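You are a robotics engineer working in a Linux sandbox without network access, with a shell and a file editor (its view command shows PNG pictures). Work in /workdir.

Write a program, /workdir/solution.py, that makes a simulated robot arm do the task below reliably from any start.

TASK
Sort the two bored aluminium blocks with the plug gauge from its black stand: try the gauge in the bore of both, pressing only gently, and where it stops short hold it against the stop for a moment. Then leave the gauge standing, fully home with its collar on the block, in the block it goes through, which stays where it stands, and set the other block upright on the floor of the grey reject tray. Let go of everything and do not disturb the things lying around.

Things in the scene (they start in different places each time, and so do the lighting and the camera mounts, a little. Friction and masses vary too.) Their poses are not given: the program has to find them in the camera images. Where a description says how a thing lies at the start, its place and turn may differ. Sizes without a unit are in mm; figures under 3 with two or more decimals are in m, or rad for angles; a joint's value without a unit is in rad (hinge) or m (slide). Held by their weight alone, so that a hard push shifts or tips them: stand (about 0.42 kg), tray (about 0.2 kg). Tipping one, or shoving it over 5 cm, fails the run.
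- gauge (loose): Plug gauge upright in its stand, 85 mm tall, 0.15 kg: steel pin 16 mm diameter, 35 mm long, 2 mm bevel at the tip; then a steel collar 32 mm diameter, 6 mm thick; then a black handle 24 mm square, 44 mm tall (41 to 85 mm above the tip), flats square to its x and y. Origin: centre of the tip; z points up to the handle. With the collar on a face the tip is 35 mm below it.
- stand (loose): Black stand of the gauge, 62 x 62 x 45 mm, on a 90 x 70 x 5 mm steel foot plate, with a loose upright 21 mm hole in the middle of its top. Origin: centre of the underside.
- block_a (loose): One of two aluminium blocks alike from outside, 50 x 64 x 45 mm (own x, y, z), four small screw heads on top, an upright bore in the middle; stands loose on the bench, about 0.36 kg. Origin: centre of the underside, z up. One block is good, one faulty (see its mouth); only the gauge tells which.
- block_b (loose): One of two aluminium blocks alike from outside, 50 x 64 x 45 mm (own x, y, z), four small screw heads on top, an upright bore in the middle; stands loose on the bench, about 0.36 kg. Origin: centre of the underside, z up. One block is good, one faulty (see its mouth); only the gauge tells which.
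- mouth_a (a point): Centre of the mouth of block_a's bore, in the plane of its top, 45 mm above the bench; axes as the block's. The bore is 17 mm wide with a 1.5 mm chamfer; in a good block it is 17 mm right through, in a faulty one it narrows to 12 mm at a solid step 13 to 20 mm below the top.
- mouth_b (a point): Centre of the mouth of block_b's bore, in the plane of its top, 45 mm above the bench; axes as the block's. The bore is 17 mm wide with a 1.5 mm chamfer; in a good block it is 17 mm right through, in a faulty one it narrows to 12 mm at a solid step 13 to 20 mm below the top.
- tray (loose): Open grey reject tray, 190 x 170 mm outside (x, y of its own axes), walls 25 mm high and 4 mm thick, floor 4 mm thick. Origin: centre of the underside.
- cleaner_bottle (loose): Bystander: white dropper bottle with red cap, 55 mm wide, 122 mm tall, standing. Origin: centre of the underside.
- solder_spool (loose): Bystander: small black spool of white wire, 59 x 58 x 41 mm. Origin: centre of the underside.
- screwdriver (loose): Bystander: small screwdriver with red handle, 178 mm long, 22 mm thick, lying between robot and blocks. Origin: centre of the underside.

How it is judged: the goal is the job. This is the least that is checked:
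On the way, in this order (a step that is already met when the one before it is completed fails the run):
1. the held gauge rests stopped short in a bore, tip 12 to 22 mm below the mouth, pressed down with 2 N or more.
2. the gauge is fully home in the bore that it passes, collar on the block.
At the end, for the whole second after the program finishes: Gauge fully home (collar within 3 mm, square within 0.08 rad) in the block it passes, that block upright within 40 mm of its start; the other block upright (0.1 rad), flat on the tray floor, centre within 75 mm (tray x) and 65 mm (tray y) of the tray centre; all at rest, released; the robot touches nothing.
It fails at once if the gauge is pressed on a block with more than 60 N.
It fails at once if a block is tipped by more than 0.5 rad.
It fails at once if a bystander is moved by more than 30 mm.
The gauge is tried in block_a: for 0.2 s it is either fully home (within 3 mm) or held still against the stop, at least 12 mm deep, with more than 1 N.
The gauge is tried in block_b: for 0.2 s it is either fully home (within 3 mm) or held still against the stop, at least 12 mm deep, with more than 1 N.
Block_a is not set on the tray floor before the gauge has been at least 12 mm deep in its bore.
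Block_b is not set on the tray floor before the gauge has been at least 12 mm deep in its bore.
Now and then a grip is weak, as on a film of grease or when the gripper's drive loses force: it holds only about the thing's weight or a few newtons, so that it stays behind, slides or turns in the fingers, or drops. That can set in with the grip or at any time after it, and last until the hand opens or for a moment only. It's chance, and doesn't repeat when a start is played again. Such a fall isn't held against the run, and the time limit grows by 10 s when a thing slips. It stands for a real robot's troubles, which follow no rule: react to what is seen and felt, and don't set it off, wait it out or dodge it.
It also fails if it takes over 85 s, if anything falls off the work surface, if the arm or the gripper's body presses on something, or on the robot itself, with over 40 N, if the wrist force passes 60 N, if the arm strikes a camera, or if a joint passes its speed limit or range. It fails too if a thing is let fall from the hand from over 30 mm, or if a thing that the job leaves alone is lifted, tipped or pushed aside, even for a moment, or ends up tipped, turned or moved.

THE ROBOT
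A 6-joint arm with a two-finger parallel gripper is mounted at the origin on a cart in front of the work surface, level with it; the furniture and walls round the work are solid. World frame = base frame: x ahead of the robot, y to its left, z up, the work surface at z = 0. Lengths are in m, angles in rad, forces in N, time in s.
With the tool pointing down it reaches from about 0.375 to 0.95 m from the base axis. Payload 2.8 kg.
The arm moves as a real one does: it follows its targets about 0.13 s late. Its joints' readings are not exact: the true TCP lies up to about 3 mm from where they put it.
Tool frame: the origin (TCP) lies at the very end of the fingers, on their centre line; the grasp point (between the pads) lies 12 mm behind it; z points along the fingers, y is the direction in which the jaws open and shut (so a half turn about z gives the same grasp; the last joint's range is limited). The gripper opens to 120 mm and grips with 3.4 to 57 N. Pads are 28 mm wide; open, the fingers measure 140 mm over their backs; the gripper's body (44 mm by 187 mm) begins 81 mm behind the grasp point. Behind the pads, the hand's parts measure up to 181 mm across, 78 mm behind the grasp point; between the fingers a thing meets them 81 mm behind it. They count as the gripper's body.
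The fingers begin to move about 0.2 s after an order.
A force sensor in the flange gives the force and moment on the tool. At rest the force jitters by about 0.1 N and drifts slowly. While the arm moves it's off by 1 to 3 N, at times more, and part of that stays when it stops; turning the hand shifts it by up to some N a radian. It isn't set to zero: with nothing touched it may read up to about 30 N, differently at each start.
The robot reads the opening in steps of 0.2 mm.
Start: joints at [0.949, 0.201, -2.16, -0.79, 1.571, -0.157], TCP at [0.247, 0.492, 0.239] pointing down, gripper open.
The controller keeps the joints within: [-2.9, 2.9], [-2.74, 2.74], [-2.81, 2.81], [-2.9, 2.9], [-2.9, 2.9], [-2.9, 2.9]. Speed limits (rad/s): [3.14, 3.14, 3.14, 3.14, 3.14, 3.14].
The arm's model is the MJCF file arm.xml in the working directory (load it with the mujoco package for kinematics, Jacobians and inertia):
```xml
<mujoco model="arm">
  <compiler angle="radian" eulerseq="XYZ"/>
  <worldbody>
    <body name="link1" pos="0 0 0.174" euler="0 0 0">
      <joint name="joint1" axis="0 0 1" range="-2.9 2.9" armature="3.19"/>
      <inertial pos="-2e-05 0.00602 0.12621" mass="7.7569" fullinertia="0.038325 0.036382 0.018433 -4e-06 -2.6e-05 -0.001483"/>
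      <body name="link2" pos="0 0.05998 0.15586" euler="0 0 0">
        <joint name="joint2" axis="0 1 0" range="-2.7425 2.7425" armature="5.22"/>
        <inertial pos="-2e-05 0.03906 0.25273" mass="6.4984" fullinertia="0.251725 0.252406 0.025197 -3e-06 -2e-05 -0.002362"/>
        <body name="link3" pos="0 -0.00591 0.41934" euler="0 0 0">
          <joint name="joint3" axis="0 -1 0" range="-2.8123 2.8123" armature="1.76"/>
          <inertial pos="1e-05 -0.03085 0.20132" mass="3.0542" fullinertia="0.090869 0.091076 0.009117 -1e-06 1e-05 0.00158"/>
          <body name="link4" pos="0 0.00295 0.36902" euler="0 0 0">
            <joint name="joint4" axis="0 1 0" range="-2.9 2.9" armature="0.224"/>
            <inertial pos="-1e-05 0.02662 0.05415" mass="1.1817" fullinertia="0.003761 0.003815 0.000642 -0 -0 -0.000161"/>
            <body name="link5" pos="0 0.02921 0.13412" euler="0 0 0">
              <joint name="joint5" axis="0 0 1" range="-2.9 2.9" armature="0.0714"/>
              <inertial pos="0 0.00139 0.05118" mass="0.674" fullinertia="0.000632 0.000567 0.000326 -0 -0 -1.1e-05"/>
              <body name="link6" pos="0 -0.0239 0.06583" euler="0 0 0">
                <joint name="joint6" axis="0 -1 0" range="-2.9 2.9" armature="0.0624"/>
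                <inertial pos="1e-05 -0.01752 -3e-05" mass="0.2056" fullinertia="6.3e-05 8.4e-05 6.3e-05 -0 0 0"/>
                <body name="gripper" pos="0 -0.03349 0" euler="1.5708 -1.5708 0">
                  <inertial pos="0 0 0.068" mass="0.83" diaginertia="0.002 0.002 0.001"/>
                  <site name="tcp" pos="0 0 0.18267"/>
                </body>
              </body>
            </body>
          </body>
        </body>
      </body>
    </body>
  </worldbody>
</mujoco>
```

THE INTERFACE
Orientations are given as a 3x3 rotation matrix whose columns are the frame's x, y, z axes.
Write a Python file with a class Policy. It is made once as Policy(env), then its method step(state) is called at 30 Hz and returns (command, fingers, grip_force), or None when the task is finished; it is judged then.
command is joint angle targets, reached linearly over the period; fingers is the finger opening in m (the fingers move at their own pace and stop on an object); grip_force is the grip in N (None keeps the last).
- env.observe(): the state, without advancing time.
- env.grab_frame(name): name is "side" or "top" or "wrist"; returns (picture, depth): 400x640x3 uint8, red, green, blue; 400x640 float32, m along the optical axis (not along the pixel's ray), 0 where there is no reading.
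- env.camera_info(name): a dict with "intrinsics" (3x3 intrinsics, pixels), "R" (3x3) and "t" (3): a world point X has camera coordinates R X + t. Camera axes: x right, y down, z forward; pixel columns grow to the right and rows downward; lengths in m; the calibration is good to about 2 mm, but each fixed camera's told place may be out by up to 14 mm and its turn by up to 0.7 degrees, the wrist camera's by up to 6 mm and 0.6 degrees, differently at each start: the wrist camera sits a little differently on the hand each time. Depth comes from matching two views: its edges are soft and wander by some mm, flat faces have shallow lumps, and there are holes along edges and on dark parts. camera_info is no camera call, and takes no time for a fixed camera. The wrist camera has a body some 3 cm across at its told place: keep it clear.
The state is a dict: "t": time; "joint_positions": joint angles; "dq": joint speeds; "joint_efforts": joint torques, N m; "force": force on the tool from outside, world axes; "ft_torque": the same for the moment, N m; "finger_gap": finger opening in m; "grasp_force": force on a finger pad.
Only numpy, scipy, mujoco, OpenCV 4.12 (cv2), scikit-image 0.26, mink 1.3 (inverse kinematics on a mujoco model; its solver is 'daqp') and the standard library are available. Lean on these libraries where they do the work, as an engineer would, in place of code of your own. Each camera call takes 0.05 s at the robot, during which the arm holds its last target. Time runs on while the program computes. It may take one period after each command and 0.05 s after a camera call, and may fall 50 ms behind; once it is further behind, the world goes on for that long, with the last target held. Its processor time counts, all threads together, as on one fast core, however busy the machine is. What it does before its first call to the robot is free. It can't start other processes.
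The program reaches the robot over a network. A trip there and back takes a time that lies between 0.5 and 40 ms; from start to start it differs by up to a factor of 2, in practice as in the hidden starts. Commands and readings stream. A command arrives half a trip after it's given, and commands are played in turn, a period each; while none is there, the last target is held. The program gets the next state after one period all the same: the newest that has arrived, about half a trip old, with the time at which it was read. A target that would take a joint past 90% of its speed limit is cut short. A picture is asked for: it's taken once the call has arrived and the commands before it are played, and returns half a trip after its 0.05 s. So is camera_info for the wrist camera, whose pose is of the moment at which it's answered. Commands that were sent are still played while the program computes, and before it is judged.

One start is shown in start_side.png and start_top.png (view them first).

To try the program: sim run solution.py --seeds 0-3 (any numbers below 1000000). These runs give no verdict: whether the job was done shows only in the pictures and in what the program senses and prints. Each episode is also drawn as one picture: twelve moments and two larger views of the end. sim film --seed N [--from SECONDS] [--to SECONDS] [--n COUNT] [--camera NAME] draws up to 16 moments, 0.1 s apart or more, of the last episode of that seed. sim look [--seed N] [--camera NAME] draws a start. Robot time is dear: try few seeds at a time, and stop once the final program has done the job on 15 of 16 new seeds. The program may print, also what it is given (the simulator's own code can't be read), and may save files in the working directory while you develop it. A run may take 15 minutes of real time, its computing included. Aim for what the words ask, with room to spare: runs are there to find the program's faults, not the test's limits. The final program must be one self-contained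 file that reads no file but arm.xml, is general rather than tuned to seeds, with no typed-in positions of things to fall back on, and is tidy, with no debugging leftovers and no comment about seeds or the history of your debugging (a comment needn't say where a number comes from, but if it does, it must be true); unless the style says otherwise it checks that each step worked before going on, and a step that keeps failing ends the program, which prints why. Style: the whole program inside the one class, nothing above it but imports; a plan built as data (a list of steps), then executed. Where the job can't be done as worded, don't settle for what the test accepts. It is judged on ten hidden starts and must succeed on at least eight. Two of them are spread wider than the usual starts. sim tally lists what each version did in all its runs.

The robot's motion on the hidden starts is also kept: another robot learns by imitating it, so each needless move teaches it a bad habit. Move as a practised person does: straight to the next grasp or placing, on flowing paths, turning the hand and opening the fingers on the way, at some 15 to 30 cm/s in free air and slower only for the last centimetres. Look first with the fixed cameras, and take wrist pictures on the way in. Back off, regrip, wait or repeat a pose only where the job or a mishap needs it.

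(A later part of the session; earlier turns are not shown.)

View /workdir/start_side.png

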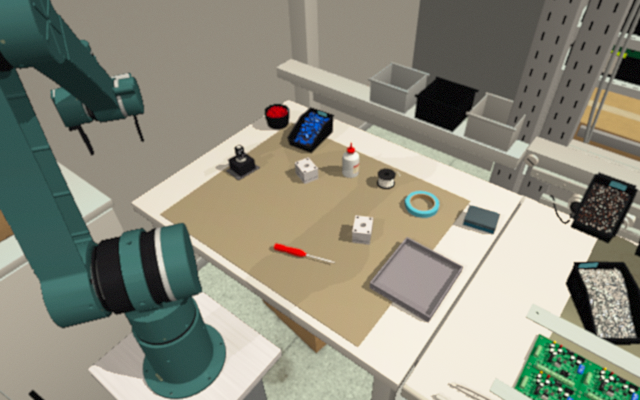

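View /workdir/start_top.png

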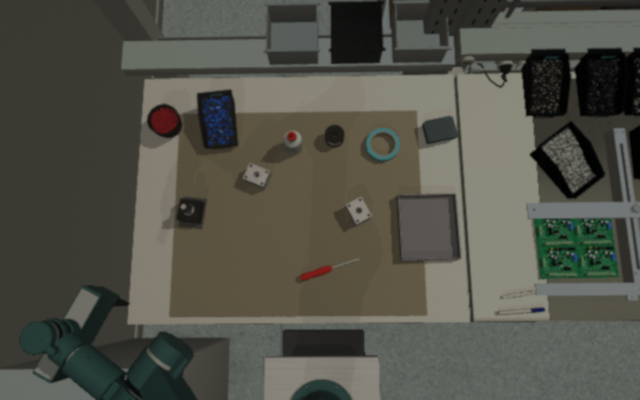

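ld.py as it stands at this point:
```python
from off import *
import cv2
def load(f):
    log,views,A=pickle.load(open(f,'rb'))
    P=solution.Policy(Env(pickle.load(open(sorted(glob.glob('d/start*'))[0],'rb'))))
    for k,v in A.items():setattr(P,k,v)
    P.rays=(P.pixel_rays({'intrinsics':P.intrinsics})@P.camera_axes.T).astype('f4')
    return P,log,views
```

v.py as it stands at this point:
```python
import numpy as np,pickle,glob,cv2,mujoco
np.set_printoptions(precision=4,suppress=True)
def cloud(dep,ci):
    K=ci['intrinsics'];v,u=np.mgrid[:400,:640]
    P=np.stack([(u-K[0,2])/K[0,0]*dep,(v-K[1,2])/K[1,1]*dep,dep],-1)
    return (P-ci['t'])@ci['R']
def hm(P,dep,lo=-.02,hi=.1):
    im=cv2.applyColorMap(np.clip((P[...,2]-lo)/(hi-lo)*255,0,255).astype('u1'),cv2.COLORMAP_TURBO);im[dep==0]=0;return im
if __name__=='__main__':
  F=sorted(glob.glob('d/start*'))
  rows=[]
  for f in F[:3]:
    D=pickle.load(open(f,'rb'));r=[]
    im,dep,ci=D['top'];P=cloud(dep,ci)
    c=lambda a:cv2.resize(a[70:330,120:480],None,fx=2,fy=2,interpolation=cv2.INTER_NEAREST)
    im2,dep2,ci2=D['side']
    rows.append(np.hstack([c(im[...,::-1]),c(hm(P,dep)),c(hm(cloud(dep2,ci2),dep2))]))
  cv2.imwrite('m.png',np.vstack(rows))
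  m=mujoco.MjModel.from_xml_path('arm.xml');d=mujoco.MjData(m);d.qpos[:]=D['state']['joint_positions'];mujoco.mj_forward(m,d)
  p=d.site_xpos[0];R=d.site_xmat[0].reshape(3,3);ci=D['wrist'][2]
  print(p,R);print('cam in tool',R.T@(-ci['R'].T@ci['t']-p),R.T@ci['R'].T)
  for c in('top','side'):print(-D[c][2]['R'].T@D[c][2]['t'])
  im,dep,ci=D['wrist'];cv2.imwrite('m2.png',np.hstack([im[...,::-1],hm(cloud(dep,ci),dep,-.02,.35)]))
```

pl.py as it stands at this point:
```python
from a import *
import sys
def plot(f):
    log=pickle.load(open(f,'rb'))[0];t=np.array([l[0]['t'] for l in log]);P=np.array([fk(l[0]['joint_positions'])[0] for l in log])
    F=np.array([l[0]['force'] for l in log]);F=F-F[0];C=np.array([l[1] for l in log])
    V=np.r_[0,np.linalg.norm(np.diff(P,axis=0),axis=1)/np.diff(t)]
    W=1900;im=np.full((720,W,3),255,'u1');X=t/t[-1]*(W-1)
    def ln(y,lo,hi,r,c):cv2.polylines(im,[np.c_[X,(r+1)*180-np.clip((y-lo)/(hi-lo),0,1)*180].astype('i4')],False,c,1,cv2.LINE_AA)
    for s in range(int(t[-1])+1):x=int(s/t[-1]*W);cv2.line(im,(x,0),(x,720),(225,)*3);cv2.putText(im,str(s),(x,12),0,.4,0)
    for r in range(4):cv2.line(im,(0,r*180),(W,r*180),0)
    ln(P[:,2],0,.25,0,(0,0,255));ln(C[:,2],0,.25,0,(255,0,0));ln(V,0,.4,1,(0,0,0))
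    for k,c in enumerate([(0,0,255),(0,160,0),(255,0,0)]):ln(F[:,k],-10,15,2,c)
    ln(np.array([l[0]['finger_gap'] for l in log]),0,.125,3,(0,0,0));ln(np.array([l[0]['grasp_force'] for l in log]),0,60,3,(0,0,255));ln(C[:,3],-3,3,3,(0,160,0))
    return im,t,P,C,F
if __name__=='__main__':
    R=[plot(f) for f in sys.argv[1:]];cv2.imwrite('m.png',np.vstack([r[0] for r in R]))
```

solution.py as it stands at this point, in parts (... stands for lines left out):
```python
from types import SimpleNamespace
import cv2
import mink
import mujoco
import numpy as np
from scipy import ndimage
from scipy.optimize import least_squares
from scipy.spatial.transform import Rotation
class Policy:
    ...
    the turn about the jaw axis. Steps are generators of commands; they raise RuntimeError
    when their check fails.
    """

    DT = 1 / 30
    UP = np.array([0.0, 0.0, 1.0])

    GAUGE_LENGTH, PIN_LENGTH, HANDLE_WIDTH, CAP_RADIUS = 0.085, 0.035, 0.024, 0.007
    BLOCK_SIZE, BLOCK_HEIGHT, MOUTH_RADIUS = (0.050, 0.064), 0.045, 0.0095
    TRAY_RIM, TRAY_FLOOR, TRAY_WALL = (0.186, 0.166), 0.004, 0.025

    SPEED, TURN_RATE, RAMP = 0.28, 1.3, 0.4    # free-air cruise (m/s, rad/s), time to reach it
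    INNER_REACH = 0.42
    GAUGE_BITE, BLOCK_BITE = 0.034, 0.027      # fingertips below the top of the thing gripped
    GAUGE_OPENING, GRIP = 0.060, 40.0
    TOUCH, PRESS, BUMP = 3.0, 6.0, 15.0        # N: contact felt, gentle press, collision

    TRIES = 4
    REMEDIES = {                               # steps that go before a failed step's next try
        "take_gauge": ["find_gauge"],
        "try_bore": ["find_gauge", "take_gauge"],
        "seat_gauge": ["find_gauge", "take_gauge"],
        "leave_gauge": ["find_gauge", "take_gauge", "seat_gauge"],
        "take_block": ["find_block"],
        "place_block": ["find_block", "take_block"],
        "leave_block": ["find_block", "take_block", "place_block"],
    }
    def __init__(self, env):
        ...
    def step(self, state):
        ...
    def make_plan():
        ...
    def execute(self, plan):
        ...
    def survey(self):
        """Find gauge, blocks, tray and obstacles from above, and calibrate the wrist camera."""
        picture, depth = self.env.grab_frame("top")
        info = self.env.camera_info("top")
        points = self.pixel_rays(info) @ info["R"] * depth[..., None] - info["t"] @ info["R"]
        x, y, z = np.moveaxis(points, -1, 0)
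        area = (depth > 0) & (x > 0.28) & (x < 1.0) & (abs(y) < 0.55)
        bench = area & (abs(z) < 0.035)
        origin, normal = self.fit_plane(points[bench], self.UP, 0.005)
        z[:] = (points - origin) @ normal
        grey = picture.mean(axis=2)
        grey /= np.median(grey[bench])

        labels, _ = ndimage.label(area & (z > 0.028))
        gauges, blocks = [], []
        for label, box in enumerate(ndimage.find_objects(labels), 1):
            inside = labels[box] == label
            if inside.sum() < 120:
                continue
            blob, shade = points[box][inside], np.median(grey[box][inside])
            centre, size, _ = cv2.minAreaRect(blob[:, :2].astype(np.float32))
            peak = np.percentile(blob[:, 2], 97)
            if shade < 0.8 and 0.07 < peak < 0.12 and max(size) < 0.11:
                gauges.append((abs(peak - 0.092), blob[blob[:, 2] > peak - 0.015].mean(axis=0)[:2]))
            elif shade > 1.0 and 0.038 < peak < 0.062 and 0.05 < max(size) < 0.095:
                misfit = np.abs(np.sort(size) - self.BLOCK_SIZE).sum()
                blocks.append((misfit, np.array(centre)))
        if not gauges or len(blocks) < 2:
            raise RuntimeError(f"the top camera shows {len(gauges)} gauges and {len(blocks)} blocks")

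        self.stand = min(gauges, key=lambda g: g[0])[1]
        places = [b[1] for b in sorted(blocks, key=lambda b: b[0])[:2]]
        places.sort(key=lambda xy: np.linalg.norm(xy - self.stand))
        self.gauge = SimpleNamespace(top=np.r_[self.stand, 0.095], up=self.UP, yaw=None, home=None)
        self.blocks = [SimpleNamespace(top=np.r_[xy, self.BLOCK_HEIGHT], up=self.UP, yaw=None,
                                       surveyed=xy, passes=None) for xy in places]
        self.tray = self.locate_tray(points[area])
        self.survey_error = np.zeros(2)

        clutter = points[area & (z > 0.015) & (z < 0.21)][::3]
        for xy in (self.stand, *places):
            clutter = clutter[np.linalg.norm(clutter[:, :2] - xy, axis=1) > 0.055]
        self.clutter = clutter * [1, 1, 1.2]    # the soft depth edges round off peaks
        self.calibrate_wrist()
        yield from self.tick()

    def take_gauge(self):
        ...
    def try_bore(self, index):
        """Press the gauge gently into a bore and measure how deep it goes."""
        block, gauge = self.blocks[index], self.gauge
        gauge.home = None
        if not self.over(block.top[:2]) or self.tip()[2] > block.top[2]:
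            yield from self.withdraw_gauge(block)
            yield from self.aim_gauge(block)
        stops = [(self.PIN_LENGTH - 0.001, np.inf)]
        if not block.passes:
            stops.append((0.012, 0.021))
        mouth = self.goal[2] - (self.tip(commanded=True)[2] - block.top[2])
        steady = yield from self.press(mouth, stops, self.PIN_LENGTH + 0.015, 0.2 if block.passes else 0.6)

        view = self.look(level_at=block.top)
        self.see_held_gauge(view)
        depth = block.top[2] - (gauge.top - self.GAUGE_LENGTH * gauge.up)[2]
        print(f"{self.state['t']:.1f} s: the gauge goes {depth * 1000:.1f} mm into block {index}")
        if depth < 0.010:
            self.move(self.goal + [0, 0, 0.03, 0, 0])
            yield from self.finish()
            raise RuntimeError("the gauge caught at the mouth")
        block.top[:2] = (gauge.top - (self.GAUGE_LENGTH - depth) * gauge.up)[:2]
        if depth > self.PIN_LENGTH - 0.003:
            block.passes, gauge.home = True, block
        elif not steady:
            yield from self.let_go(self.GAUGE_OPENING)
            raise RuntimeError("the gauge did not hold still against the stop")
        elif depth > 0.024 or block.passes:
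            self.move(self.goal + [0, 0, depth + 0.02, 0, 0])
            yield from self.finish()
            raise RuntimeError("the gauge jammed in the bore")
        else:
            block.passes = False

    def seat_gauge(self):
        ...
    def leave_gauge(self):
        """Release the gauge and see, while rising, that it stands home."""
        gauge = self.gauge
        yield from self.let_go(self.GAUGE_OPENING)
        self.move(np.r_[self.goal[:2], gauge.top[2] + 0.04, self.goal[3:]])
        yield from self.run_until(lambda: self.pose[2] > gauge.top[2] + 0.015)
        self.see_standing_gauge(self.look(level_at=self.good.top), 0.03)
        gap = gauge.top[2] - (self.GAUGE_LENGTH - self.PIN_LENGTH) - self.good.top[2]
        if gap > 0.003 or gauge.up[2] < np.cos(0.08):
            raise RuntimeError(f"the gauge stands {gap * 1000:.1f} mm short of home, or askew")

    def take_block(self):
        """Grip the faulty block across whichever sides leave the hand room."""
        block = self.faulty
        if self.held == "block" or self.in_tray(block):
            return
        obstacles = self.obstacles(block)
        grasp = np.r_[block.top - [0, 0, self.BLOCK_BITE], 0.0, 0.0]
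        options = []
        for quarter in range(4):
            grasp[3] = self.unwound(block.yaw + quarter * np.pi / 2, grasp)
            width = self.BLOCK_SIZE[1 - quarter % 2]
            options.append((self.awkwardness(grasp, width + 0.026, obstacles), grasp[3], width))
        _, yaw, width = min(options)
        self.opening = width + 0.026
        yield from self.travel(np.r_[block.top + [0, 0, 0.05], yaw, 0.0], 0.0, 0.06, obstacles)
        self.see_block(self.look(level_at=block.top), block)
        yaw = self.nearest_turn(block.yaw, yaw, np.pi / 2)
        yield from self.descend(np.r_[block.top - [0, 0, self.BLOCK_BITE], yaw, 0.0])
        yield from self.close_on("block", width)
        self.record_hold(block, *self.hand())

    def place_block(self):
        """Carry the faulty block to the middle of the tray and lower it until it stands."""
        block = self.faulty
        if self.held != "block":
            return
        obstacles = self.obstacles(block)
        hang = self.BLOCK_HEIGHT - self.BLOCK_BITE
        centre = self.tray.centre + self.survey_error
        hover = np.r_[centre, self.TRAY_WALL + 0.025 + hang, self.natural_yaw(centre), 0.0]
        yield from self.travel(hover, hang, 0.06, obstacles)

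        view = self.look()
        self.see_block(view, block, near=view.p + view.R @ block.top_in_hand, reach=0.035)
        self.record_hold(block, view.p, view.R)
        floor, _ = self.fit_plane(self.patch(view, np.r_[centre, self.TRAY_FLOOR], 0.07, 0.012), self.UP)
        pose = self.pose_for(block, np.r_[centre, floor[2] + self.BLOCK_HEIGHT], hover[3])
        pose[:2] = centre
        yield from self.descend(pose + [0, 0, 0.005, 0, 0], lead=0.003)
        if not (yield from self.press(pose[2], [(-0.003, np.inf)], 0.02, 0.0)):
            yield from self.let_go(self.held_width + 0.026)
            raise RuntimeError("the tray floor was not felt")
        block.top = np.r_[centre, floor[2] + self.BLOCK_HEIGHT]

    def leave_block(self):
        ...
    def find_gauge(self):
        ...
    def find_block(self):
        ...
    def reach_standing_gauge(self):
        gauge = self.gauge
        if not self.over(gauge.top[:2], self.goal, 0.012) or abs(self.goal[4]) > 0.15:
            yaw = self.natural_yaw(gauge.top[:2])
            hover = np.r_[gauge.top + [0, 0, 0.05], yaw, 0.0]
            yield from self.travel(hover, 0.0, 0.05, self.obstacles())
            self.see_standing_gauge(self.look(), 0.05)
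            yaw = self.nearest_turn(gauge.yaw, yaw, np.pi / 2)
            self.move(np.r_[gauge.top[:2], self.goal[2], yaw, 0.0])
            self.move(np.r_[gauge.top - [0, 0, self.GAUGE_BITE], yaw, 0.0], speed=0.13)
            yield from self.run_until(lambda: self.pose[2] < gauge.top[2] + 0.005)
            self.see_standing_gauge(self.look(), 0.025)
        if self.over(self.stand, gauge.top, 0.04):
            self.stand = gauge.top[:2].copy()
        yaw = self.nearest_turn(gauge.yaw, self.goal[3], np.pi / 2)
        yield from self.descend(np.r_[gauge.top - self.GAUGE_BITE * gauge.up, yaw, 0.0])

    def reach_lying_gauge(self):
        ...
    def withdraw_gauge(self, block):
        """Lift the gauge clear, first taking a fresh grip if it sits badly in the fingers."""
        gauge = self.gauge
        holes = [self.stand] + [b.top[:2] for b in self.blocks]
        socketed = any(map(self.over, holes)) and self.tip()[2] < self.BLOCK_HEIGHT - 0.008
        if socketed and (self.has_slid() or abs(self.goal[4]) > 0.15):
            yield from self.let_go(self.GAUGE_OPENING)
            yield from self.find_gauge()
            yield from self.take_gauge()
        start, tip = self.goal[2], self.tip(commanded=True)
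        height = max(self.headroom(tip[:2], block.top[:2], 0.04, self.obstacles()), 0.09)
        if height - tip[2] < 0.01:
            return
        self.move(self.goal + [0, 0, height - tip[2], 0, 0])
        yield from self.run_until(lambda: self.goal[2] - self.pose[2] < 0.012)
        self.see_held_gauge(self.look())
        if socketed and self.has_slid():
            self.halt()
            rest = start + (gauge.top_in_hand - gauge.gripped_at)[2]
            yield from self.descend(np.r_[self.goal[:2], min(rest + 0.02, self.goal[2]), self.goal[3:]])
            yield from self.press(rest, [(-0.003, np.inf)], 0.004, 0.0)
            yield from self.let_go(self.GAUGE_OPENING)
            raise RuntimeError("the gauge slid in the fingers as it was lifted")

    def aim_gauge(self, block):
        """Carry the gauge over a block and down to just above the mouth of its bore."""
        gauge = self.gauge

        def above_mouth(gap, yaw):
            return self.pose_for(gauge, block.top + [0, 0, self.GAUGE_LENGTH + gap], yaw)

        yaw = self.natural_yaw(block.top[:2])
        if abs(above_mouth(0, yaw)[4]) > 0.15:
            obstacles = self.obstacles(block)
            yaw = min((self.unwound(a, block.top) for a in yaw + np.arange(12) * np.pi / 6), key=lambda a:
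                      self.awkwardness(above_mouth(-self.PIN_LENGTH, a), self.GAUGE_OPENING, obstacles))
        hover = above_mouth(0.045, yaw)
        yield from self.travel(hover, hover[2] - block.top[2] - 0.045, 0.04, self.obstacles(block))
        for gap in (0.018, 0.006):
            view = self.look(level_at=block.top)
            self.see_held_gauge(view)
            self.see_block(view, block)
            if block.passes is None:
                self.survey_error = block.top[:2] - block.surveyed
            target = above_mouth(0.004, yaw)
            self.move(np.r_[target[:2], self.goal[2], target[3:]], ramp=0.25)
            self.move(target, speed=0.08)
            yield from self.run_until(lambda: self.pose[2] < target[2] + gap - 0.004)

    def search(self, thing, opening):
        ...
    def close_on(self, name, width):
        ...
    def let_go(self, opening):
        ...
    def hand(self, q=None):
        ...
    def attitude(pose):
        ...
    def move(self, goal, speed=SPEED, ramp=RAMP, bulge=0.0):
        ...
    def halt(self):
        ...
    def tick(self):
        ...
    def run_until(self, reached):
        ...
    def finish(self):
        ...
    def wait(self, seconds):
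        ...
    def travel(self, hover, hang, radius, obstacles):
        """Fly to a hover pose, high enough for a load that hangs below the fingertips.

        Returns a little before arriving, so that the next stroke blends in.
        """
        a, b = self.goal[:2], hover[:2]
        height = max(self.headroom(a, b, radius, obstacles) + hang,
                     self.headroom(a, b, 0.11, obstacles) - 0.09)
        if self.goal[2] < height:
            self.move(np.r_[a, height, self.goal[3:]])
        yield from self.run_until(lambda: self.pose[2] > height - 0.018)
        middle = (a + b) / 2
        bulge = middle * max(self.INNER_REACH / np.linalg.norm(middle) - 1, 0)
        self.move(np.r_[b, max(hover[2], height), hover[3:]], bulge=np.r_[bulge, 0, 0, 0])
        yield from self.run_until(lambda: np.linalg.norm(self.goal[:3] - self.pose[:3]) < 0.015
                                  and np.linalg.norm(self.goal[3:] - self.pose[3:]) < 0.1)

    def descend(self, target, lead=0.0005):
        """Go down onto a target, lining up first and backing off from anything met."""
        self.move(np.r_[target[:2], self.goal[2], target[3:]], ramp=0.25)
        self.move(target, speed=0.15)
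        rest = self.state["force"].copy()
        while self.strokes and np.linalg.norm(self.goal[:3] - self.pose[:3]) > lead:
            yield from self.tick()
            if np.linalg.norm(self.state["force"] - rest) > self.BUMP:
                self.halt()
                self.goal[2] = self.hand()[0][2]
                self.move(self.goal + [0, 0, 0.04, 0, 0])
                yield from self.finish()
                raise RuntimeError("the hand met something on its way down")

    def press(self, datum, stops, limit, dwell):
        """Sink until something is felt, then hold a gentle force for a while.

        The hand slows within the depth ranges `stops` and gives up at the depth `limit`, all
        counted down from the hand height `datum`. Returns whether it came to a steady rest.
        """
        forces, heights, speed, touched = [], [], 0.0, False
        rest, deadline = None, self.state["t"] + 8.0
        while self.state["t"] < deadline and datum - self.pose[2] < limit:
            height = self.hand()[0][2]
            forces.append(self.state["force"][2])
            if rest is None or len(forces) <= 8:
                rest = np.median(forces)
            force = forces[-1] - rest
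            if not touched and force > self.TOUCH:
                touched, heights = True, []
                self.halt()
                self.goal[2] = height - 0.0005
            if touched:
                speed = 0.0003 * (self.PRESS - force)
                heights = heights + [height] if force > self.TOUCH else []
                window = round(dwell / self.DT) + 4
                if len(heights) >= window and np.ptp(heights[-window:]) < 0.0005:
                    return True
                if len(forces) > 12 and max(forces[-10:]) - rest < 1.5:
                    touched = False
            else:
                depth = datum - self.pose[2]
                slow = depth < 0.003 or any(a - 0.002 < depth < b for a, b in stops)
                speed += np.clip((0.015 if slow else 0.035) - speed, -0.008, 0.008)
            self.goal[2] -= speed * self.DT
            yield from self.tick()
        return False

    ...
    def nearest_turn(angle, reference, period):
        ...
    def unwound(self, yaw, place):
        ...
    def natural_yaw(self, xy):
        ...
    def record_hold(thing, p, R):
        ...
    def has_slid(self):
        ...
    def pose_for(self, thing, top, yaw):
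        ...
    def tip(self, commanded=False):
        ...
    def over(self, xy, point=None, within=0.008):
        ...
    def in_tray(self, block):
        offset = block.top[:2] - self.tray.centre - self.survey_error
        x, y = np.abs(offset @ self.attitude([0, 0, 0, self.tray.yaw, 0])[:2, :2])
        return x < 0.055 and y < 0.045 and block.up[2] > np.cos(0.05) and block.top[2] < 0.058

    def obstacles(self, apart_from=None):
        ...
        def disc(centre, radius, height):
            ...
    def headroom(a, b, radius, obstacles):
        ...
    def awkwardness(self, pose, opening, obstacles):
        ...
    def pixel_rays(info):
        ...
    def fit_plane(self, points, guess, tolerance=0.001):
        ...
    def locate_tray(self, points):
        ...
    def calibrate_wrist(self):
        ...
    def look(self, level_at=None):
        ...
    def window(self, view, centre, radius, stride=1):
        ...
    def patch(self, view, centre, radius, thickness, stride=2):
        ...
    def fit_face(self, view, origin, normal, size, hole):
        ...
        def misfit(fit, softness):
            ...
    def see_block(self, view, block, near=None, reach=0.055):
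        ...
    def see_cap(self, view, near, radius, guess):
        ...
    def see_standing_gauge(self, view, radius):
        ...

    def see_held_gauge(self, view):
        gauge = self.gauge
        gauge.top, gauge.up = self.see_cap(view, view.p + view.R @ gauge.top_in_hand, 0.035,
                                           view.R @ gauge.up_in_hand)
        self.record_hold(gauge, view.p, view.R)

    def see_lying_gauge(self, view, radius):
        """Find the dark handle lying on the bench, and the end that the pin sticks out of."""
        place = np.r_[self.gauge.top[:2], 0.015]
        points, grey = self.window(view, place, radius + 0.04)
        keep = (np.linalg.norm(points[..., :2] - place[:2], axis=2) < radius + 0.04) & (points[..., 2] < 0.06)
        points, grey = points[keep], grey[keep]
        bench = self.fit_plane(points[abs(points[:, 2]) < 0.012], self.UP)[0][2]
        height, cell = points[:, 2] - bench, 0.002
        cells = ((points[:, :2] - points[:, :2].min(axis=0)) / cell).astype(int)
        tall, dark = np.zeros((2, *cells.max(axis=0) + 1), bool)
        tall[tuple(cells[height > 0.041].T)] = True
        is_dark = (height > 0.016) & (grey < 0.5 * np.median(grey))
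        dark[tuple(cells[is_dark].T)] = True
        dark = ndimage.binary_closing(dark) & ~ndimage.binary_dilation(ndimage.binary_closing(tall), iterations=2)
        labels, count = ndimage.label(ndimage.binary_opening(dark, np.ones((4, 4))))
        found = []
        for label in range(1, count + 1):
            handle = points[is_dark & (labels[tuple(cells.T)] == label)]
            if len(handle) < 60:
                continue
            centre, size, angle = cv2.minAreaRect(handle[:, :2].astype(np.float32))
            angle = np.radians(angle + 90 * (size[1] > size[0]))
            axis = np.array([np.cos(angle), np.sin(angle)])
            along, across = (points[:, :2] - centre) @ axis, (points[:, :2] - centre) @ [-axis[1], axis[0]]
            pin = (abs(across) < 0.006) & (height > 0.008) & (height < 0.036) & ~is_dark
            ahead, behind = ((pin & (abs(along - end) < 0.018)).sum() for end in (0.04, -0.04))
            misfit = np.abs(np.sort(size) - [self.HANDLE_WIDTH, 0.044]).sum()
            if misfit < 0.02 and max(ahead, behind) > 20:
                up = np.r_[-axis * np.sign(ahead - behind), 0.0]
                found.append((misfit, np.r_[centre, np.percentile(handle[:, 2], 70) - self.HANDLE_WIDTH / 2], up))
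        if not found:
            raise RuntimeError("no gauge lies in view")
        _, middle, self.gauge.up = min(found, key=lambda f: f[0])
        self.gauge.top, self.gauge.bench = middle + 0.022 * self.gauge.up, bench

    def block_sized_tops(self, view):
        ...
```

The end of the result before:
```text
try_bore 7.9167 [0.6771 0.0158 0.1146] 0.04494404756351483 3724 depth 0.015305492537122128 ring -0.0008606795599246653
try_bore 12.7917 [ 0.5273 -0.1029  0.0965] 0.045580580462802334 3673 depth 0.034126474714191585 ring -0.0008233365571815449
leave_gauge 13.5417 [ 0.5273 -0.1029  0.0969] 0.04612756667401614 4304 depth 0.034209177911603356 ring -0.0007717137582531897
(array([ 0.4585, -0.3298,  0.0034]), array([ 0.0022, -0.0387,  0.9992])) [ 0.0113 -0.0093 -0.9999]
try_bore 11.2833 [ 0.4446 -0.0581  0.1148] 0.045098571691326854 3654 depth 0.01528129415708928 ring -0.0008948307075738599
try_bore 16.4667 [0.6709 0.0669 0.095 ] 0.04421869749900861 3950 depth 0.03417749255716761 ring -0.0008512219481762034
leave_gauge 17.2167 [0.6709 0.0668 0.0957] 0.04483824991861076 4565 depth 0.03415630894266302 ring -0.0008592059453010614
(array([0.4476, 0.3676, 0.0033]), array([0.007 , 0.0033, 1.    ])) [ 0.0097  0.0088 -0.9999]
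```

```bash
cd /workdir; python - <<'E'
from ld import *
from v import hm
P,log,views=load(sorted(glob.glob('d/r_*'))[0]);I=[]
for t,v,n in views[-2:]:
    W=(P.rays*v.depth[...,None]+P.camera)@v.R.T+v.p
    I.append(hm(W,v.depth,-.008,.012))
cv2.imwrite('m.png',np.hstack(I))
for l in log[-14:]:print(round(l[0]['t'],2),*P.hand(l[0]['joint_positions'])[0],P.hand(l[0]['joint_positions'])[1][:,2])
E
```

View /workdir/m.png

```text
20.32 0.4439266560575203 -0.3234312059964904 0.027005234653471183 [ 0.0023 -0.0003 -1.    ]
20.35 0.4447714555866665 -0.3243453836353187 0.03143917419829778 [ 0.0039 -0.0019 -1.    ]
20.38 0.4453082009369295 -0.3249672398231207 0.03676349118903813 [ 0.0051 -0.0032 -1.    ]
20.42 0.4454072192161368 -0.3250088537632979 0.04265365221043191 [ 0.0052 -0.0032 -1.    ]
20.45 0.44532844467738386 -0.32484220627337346 0.04931835644622379 [ 0.0048 -0.0028 -1.    ]
20.48 0.44535377211380917 -0.32488918303187325 0.05695477749251149 [ 0.005 -0.003 -1.   ]
20.52 0.44565266556013455 -0.3251956715263242 0.0653251097684352 [ 0.006  -0.0041 -1.    ]
20.55 0.4461390357499493 -0.3256006338408362 0.07387827201973002 [ 0.0076 -0.0056 -1.    ]
20.58 0.4466048341249543 -0.32600651532045466 0.08202796351907987 [ 0.0092 -0.0072 -0.9999]
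20.62 0.4469353177855336 -0.32635991744190496 0.0893386392489269 [ 0.0105 -0.0086 -0.9999]
20.65 0.4471500750298078 -0.3265803343042284 0.09556359912890808 [ 0.0115 -0.0096 -0.9999]
20.68 0.44725107146033166 -0.32664501848529204 0.10058618946009767 [ 0.0122 -0.0102 -0.9999]
20.72 0.447194145776592 -0.32658197175850445 0.10435595406806483 [ 0.0124 -0.0104 -0.9999]
20.75 0.44702596000417144 -0.32643547669262024 0.1069094126323786 [ 0.0121 -0.0101 -0.9999]
```

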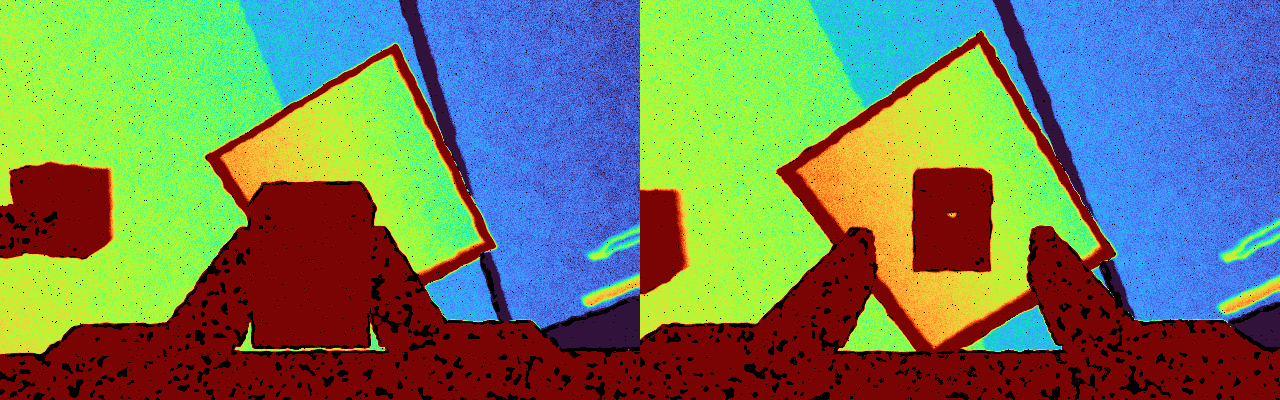

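```bash
cd /workdir; cat > ed.py <<'E'
def edit(*pairs):
    s=open('solution.py').read()
    for a,b in pairs:
        assert s.count(a)==1,(s.count(a),a)
        s=s.replace(a,b)
    open('solution.py','w').write(s)
E
python - <<'E'
from ed import edit
edit(
("""    GAUGE_LENGTH, PIN_LENGTH, HANDLE_WIDTH, CAP_RADIUS = 0.085, 0.035, 0.024, 0.007
""","""    GAUGE_LENGTH = 0.0858                      # tip to the face of the light cap on the handle
    PIN_LENGTH, HANDLE_WIDTH, CAP_RADIUS = 0.035, 0.024, 0.007
"""),
("TOUCH, PRESS, BUMP = 3.0, 6.0, 15.0        # N: contact felt, gentle press, collision",
 "TOUCH, PRESS, BUMP = 3.0, 7.0, 15.0        # N: contact felt, gentle press, collision"),
("""        clutter = points[area & (z > 0.015) & (z < 0.21)][::3]
""","""        robot = ndimage.binary_dilation((z > 0.15) & (np.linalg.norm(points - self.goal[:3], axis=2) < 0.3),
                                        iterations=6)
        clutter = points[area & (z > 0.015) & ~robot][::3]
"""),
("0.2 if block.passes else 0.6)","0.1 if block.passes else 0.4)"),
("""        depth = block.top[2] - (gauge.top - self.GAUGE_LENGTH * gauge.up)[2]
""","""        depth = self.depth_in(block, view)
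"""),
("""        self.see_standing_gauge(self.look(level_at=self.good.top), 0.03)
        gap = gauge.top[2] - (self.GAUGE_LENGTH - self.PIN_LENGTH) - self.good.top[2]
""","""        view = self.look(level_at=self.good.top)
        gauge.top, gauge.up = self.see_cap(view, gauge.top, 0.03, self.UP)
        gap = self.PIN_LENGTH - self.depth_in(self.good, view)
"""),
("""    def see_lying_gauge(self, view""",'''    def depth_in(self, block, view):
        """How far the gauge's tip is below a block's top, both being read from the same view."""
        face = self.patch(view, block.top, 0.04, 0.004)
        if len(face) < 40:
            raise RuntimeError("the block is not under the gauge")
        return np.median(face[:, 2]) - (self.gauge.top - self.GAUGE_LENGTH * self.gauge.up)[2]

    def see_lying_gauge(self, view'''),
("block.up[2] > np.cos(0.05)","block.up[2] > np.cos(0.08)"),
("""        self.record_hold(gauge, view.p, view.R)
""","""        earlier = gauge.up_in_hand
        self.record_hold(gauge, view.p, view.R)
        if np.linalg.norm(gauge.up_in_hand - earlier) < 0.035:    # no more than noise: average
            gauge.up_in_hand = 0.6 * earlier + 0.4 * gauge.up_in_hand
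"""),
("""        yield from self.run_until(lambda: self.goal[2] - self.pose[2] < 0.012)
        self.see_held""","""        yield from self.run_until(lambda: self.pose[2] - start + tip[2] > self.BLOCK_HEIGHT + 0.012)
        self.see_held"""),
("""        hover = above_mouth(0.045, yaw)
        yield from self.travel(hover, hover[2] - block.top[2] - 0.045, 0.04, self.obstacles(block))
""","""        hover = above_mouth(0.025, yaw)
        yield from self.travel(hover, hover[2] - block.top[2] - 0.025, 0.04, self.obstacles(block))
"""),
("for gap in (0.018, 0.006):","for gap in (0.014, 0.006):"),
("""        a, b = self.goal[:2], hover[:2]
        height = max(self.headroom(a, b, radius, obstacles) + hang,
                     self.headroom(a, b, 0.11, obstacles) - 0.09)
        if self.goal[2] < height:
            self.move(np.r_[a, height, self.goal[3:]])
        yield from self.run_until(lambda: self.pose[2] > height - 0.018)
        middle = (a + b) / 2
        bulge = middle * max(self.INNER_REACH / np.linalg.norm(middle) - 1, 0)
        self.move(np.r_[b, max(hover[2], height), hover[3:]], bulge=np.r_[bulge, 0, 0, 0])
        yield from self.run_until(lambda: np.linalg.norm(self.goal[:3] - self.pose[:3]) < 0.015
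                                  and np.linalg.norm(self.goal[3:] - self.pose[3:]) < 0.1)
""","""        a, b = self.goal[:2], hover[:2]

        def safe_height(start):
            return max(self.headroom(start, b, radius, obstacles) + hang,
                       self.headroom(start, b, 0.11, obstacles) - 0.09)

        def within(distance, angle):
            left = self.goal - self.pose
            return np.linalg.norm(left[:2]) < distance and np.linalg.norm(left[3:]) < angle

        height, length = safe_height(a), np.linalg.norm(b - a)
        if self.goal[2] < height:
            self.move(np.r_[a, height, self.goal[3:]])
        yield from self.run_until(lambda: self.pose[2] > min(height - 0.03, self.goal[2] - 0.005)
                                  or self.pose[2] > self.head_start(a, b, radius, obstacles) + hang)
        middle = (a + b) / 2
        bulge = middle * max(self.INNER_REACH / np.linalg.norm(middle) - 1, 0)
        self.move(np.r_[b, max(hover[2] + 0.02, height), hover[3:]], bulge=np.r_[bulge, 0, 0, 0])
        yield from self.run_until(lambda: within(0.06, 0.4))
        self.move(np.r_[b, max(hover[2], safe_height(self.pose[:2])), hover[3:]], speed=0.2)
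        yield from self.run_until(lambda: within(0.012, 0.1))
"""),
("""        height, length = safe_height(a), np.linalg.norm(b - a)
""","""        height = safe_height(a, b)
        take_off = safe_height(a, a + (b - a) * min(0.06 / (np.linalg.norm(b - a) + 1e-9), 1)) - 0.022
"""),
("""        def safe_height(start):
            return max(self.headroom(start, b, radius, obstacles) + hang,
                       self.headroom(start, b, 0.11, obstacles) - 0.09)
""","""        def safe_height(start, end):
            return max(self.headroom(start, end, radius, obstacles) + hang,
                       self.headroom(start, end, 0.11, obstacles) - 0.09)
"""),
("""lambda: self.pose[2] > min(height - 0.03, self.goal[2] - 0.005)
                                  or self.pose[2] > self.head_start(a, b, radius, obstacles) + hang)""","lambda: self.pose[2] > take_off)"),
("safe_height(self.pose[:2]))","safe_height(self.pose[:2], b))"),
("""            hover = np.r_[gauge.top + [0, 0, 0.05], yaw, 0.0]""","""            hover = np.r_[gauge.top + [0, 0, 0.03], yaw, 0.0]"""),
("np.r_[block.top + [0, 0, 0.05], yaw, 0.0], 0.0, 0.06","np.r_[block.top + [0, 0, 0.035], yaw, 0.0], 0.0, 0.06"),
("self.TRAY_WALL + 0.025 + hang","self.TRAY_WALL + 0.015 + hang"),
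("""            if rest is None or len(forces) <= 8:""","""            if len(forces) <= 8 and not touched:"""),
("""        rest, deadline = None, self.state["t"] + 8.0
""","""        deadline = self.state["t"] + 8.0
"""),
("""                speed = 0.0003 * (self.PRESS - force)
                heights = heights + [height] if force > self.TOUCH else []
""","""                speed = 0.0007 * (self.PRESS - force)
                heights = heights + [height] if force > firm else []
"""),
("""    def press(self, datum, stops, limit, dwell):
        \"\"\"Sink until something is felt, then hold a gentle force for a while.
""","""    def press(self, datum, stops, limit, dwell=0.0, firm=TOUCH):
        \"\"\"Sink until something is felt, then hold a gentle force, at least `firm`, for `dwell`.
"""),
("""        steady = yield from self.press(mouth, stops, self.PIN_LENGTH + 0.015, 0.1 if block.passes else 0.4)
""","""        dwell = 0.1 if block.passes else 0.4
        steady = yield from self.press(mouth, stops, self.PIN_LENGTH + 0.015, dwell, firm=4.5)
"""),
("0.02, 0.0)):","0.02)):"),("0.004, 0.0)\n","0.004)\n"),
("""                touched, heights = True, []
""","""                touched, touch_height, heights = True, height, []
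"""),
("""                if len(forces) > 12 and max(forces[-10:]) - rest < 1.5:
                    touched = False
""","""                if height < touch_height - 0.005:    # it keeps giving way: the grip is sliding
                    return False
                touched = max(forces[-6:]) - rest > self.TOUCH / 2
"""),
)
E
rm d/r_*; sim run dev.py --seeds 2-5; python pl.py $(ls d/r_* | head -2)
```

View /workdir/m.png

```text
seed 2: ran (26.02 s, 0.07 s of it while the program computed)
  peaks (forces smoothed over 0.04 s; joint_speed as a share of its limit): {'wrist_N': 8.1, 'joint_speed': 0.49}
  printed:
       gauge 3.7 [ 554.  -354.2   90.8] [-0.018 -0.003  1.   ] 0.108
       gauge 4.18 [ 554.3 -353.2   90.6] [0.019 0.004 1.   ] 1.763
       held 5.54 [ -0.6  -0.1 -32.4] [-0.023  0.001 -1.   ]
       held 6.83 [ -0.4   0.1 -32.4] [-0.022  0.004 -1.   ]
       block 6.83 [ 683.9 -102.2   42.9] 2.507 [0.005 0.    1.   ]
       held 7.24 [ -0.5   0.1 -32.4] [-0.028  0.006 -1.   ]
       block 7.24 [ 683.6 -101.6   42.9] 2.499 [ 0.004 -0.     1.   ]
       held 9.96 [ -0.4   0.1 -32.4] [-0.03   0.004 -1.   ]
    10.0 s: the gauge goes 35.2 mm into block 0
       held 10.42 [ -0.4  -0.1 -32.4] [-0.032  0.001 -0.999]
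       held 11.6 [ -0.5   0.1 -32.4] [-0.032  0.004 -0.999]
       block 11.6 [577.5 143.5  43.2] 2.276 [-0.004  0.001  1.   ]
       held 12.02 [ -0.5   0.2 -32.4] [-0.039  0.008 -0.999]
       block 12.02 [577.2 142.8  43.3] 2.239 [-0.001  0.003  1.   ]
       held 13.97 [ -0.5   0.1 -32.4] [-0.037  0.003 -0.999]
    14.0 s: the gauge goes 16.4 mm into block 1
       held 14.36 [ -0.4   0.1 -32.5] [-0.027  0.007 -0.999]
       held 15.57 [ -0.4   0.1 -32.4] [-0.026  0.006 -1.   ]
       block 15.57 [ 683.3 -101.3   43.1] 2.515 [ 0.006 -0.     1.   ]
       held 15.99 [ -0.4   0.1 -32.4] [-0.026  0.008 -1.   ]
       block 15.99 [ 683.5 -100.4   42.8] 2.504 [-0.01  -0.006  1.   ]
       held 17.98 [ -0.4   0.  -32.4] [-0.026  0.004 -1.   ]
    18.0 s: the gauge goes 35.1 mm into block 0
       block 19.95 [576.  142.9  43.3] 2.247 [ 0.002 -0.011  1.   ]
       block 22.47 [511.6 312.5 102.4] 2.554 [0.001 0.003 1.   ]
       block 24.72 [505.  345.   47.4] 2.577 [-0.006  0.002  1.   ]
    24.7 s: the gauge is home in the good block, the other is in the tray.
    /workdir/d/r_1799221467.64.pkl
seed 3: ran (23.07 s, 0.07 s of it while the program computed)
  peaks (forces smoothed over 0.04 s; joint_speed as a share of its limit): {'wrist_N': 8.25, 'joint_speed': 0.43}
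  printed:
       gauge 1.73 [526.8 315.1  95.6] [ 0.028 -0.02   0.999] 1.339
       gauge 2.18 [525.1 316.6  96.7] [ 0.001 -0.01   1.   ] 2.896
       held 3.5 [ -1.3   0.2 -35.4] [ 0.003  0.008 -1.   ]
       held 5.06 [ -1.5   0.  -35.3] [ 0.002  0.006 -1.   ]
       block 5.06 [620.9 -19.1  45.9] 1.684 [0.003 0.    1.   ]
       held 5.44 [ -1.5   0.  -35.3] [ 0.005  0.005 -1.   ]
       block 5.44 [620.7 -19.1  46. ] 1.681 [-0.002  0.001  1.   ]
       held 8.13 [ -1.5  -0.  -35.3] [ 0.006  0.009 -1.   ]
    8.1 s: the gauge goes 35.0 mm into block 0
       held 8.55 [ -1.3   0.1 -35.4] [ 0.008  0.009 -1.   ]
       held 9.33 [ -1.5  -0.  -35.3] [ 0.009  0.005 -1.   ]
       block 9.33 [506.8 -96.9  46.4] 0.963 [-0.002 -0.003  1.   ]
       held 9.72 [ -1.6   0.1 -35.3] [ 0.006  0.008 -1.   ]
       block 9.72 [506.8 -96.7  46.4] 0.972 [-0.002 -0.008  1.   ]
       held 11.61 [ -1.6   0.  -35.4] [ 0.003  0.002 -1.   ]
    11.6 s: the gauge goes 16.3 mm into block 1
       held 11.96 [ -1.4   0.2 -35.4] [ 0.007  0.007 -1.   ]
       held 12.72 [ -1.6  -0.  -35.3] [ 0.004  0.005 -1.   ]
       block 12.72 [621.  -19.9  46.1] 1.68 [ 0. -0.  1.]
       held 13.13 [ -1.6  -0.  -35.3] [-0.002  0.005 -1.   ]
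       block 13.13 [620.2 -20.4  46.1] 1.689 [ 0.003 -0.002  1.   ]
       held 15.59 [ -1.6  -0.  -35.4] [ 0.003  0.004 -1.   ]
    15.6 s: the gauge goes 34.9 mm into block 0
       block 17.09 [505.6 -97.9  46.3] 0.991 [-0.001 -0.001  1.   ]
       block 19.65 [ 499.8 -289.2  104.1] 0.66 [ 0.002 -0.003  1.   ]
       block 21.77 [ 501.7 -323.6   49.6] 0.596 [-0.003 -0.037  0.999]
    21.8 s: the gauge is home in the good block, the other is in the tray.
    /workdir/d/r_1799221450.21.pkl
seed 4: ran (28.41 s, 0.16 s of it while the program computed)
  peaks (forces smoothed over 0.04 s; joint_speed as a share of its limit): {'wrist_N': 7.38, 'joint_speed': 0.38}
  printed:
       gauge 3.54 [ 517.2 -317.1   88.5] [-0.008 -0.071  0.997] 0.047
       gauge 4.06 [ 516.8 -315.1   88.9] [ 0.013 -0.08   0.997] 0.066
       held 5.38 [  0.9   0.6 -34.8] [-0.     0.009 -0.998]
       held 6.17 [  0.9   0.5 -34.8] [-0.002  0.012 -0.999]
       block 6.17 [ 571.  -174.4   39.7] 0.93 [-0.005 -0.005  1.   ]
       held 6.65 [  0.8   0.6 -34.8] [-0.003  0.015 -0.999]
       block 6.65 [ 570.5 -174.7   39.5] 0.942 [0.005 0.001 1.   ]
       held 9.38 [  0.8   0.5 -34.8] [-0.009  0.013 -0.999]
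    9.4 s: the gauge goes 35.0 mm into block 0
       held 9.82 [  0.9   0.7 -34.8] [-0.01   0.016 -1.   ]
       held 10.82 [  0.9   0.6 -34.8] [-0.011  0.018 -1.   ]
       block 10.82 [709.  -15.9  39.1] 2.02 [ 0.001 -0.002  1.   ]
       held 11.3 [  0.8   0.5 -34.8] [-0.006  0.022 -1.   ]
       block 11.3 [708.1 -18.3  39. ] 2.037 [-0.01  -0.003  1.   ]
       held 12.65 [  0.8   0.5 -34.8] [-0.016  0.022 -0.999]
    12.7 s: the gauge goes 0.8 mm into block 1
    13.2 s, try_bore: the gauge caught at the mouth
       held 13.24 [  0.9   0.6 -34.8] [-0.015  0.018 -1.   ]
       held 13.29 [  0.8   0.5 -34.7] [-0.016  0.022 -1.   ]
       block 13.29 [704.1 -17.2  39.2] 2.026 [-0.004 -0.007  1.   ]
       held 13.72 [  0.8   0.6 -34.8] [-0.013  0.02  -1.   ]
       block 13.72 [704.5 -17.8  38.6] 2.048 [-0.002 -0.008  1.   ]
       held 15.93 [  0.8   0.5 -34.7] [-0.015  0.02  -1.   ]
    15.9 s: the gauge goes 16.4 mm into block 1
       held 16.32 [  1.    0.6 -34.8] [-0.012  0.022 -1.   ]
       held 17.31 [  0.8   0.5 -34.8] [-0.012  0.019 -1.   ]
       block 17.31 [ 570.5 -172.4   40. ] 0.939 [ 0.015 -0.007  1.   ]
       held 17.69 [  0.8   0.5 -34.8] [-0.012  0.021 -1.   ]
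       block 17.69 [ 569.5 -172.9   39.7] 0.938 [0.011 0.01  1.   ]
       held 19.65 [  0.8   0.5 -34.8] [-0.01   0.024 -1.   ]
    19.6 s: the gauge goes 35.1 mm into block 0
       block 21.42 [701.  -16.6  39.2] 2.03 [-0.003  0.001  1.   ]
       block 24.77 [507.  342.9 101.7] 2.662 [0.011 0.001 1.   ]
       block 27.06 [497.  372.8  43.6] 2.721 [ 0.006 -0.001  1.   ]
    27.1 s: the gauge is home in the good block, the other is in the tray.
    /workdir/d/r_1799221467.33.pkl
seed 5: ran (24.38 s, 0.1 s of it while the program computed)
  peaks (forces smoothed over 0.04 s; joint_speed as a share of its limit): {'wrist_N': 7.66, 'joint_speed': 0.36}
  printed:
       gauge 1.83 [540.7 284.4  91.2] [0.001 0.011 1.   ] 1.031
       gauge 2.32 [538.9 285.9  91.8] [-0.019 -0.015  1.   ] 1.052
       held 3.63 [ -0.8   0.1 -34.6] [-0.02   0.002 -1.   ]
       held 4.62 [ -0.8   0.1 -34.5] [-0.018  0.003 -1.   ]
       block 4.62 [689.3 151.7  40.8] 0.739 [-0.003 -0.003  1.   ]
       held 5.08 [ -0.8   0.1 -34.5] [-0.01   0.001 -1.   ]
       block 5.08 [689.4 151.6  40.7] 0.756 [-0.008  0.001  1.   ]
       held 7.77 [ -0.7   0.1 -34.6] [-0.006  0.006 -1.   ]
    7.8 s: the gauge goes 35.0 mm into block 0
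       held 8.22 [ -0.8   0.1 -34.6] [-0.003  0.005 -1.   ]
       held 9.34 [ -0.8   0.1 -34.6] [-0.002  0.008 -1.   ]
    9.3 s, try_bore: too little of a face is in view
       held 9.39 [ -0.8   0.1 -34.6] [-0.004 -0.    -1.   ]
    9.4 s, try_bore: the face in view does not fit a block's top
       held 9.44 [ -0.8   0.  -34.6] [-0.003 -0.003 -1.   ]
       block 9.44 [495.   12.8  41.9] 2.5 [0.017 0.01  1.   ]
       held 9.9 [ -0.8   0.  -34.6] [-0.002 -0.01  -1.   ]
       block 9.9 [494.7  12.6  41.4] 2.507 [ 0.    -0.003  1.   ]
       held 11.75 [ -0.7   0.  -34.6] [-0.006  0.001 -1.   ]
    11.8 s: the gauge goes 16.2 mm into block 1
       held 12.14 [ -0.7   0.1 -34.6] [-0.005  0.006 -1.   ]
       held 13.26 [ -0.7   0.1 -34.6] [-0.005  0.003 -1.   ]
       block 13.26 [688.7 151.9  40.9] 0.747 [-0.001 -0.004  1.   ]
       held 13.68 [ -0.7   0.  -34.5] [-0.008  0.    -1.   ]
       block 13.68 [688.5 151.5  40.8] 0.763 [-0.008 -0.001  1.   ]
       held 16.03 [ -0.8   0.1 -34.6] [-0.007 -0.002 -1.   ]
    16.0 s: the gauge goes 35.1 mm into block 0
       block 17.91 [493.5  14.1  41.3] 2.499 [0.002 0.003 1.   ]
       block 20.89 [ 526.1 -285.3  103.8] 1.984 [-0.001  0.001  1.   ]
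       block 23.08 [ 533.2 -319.1   44.7] 1.939 [-0.006 -0.035  0.999]
    23.1 s: the gauge is home in the good block, the other is in the tray.
    /workdir/d/r_1799221456.60.pkl
seed 2 drawn, picture: /workdir/pics/film_16_2.png
seed 3 drawn, picture: /workdir/pics/film_16_3.png
seed 4 drawn, picture: /workdir/pics/film_16_4.png
seed 5 drawn, picture: /workdir/pics/film_16_5.png
4 run
```

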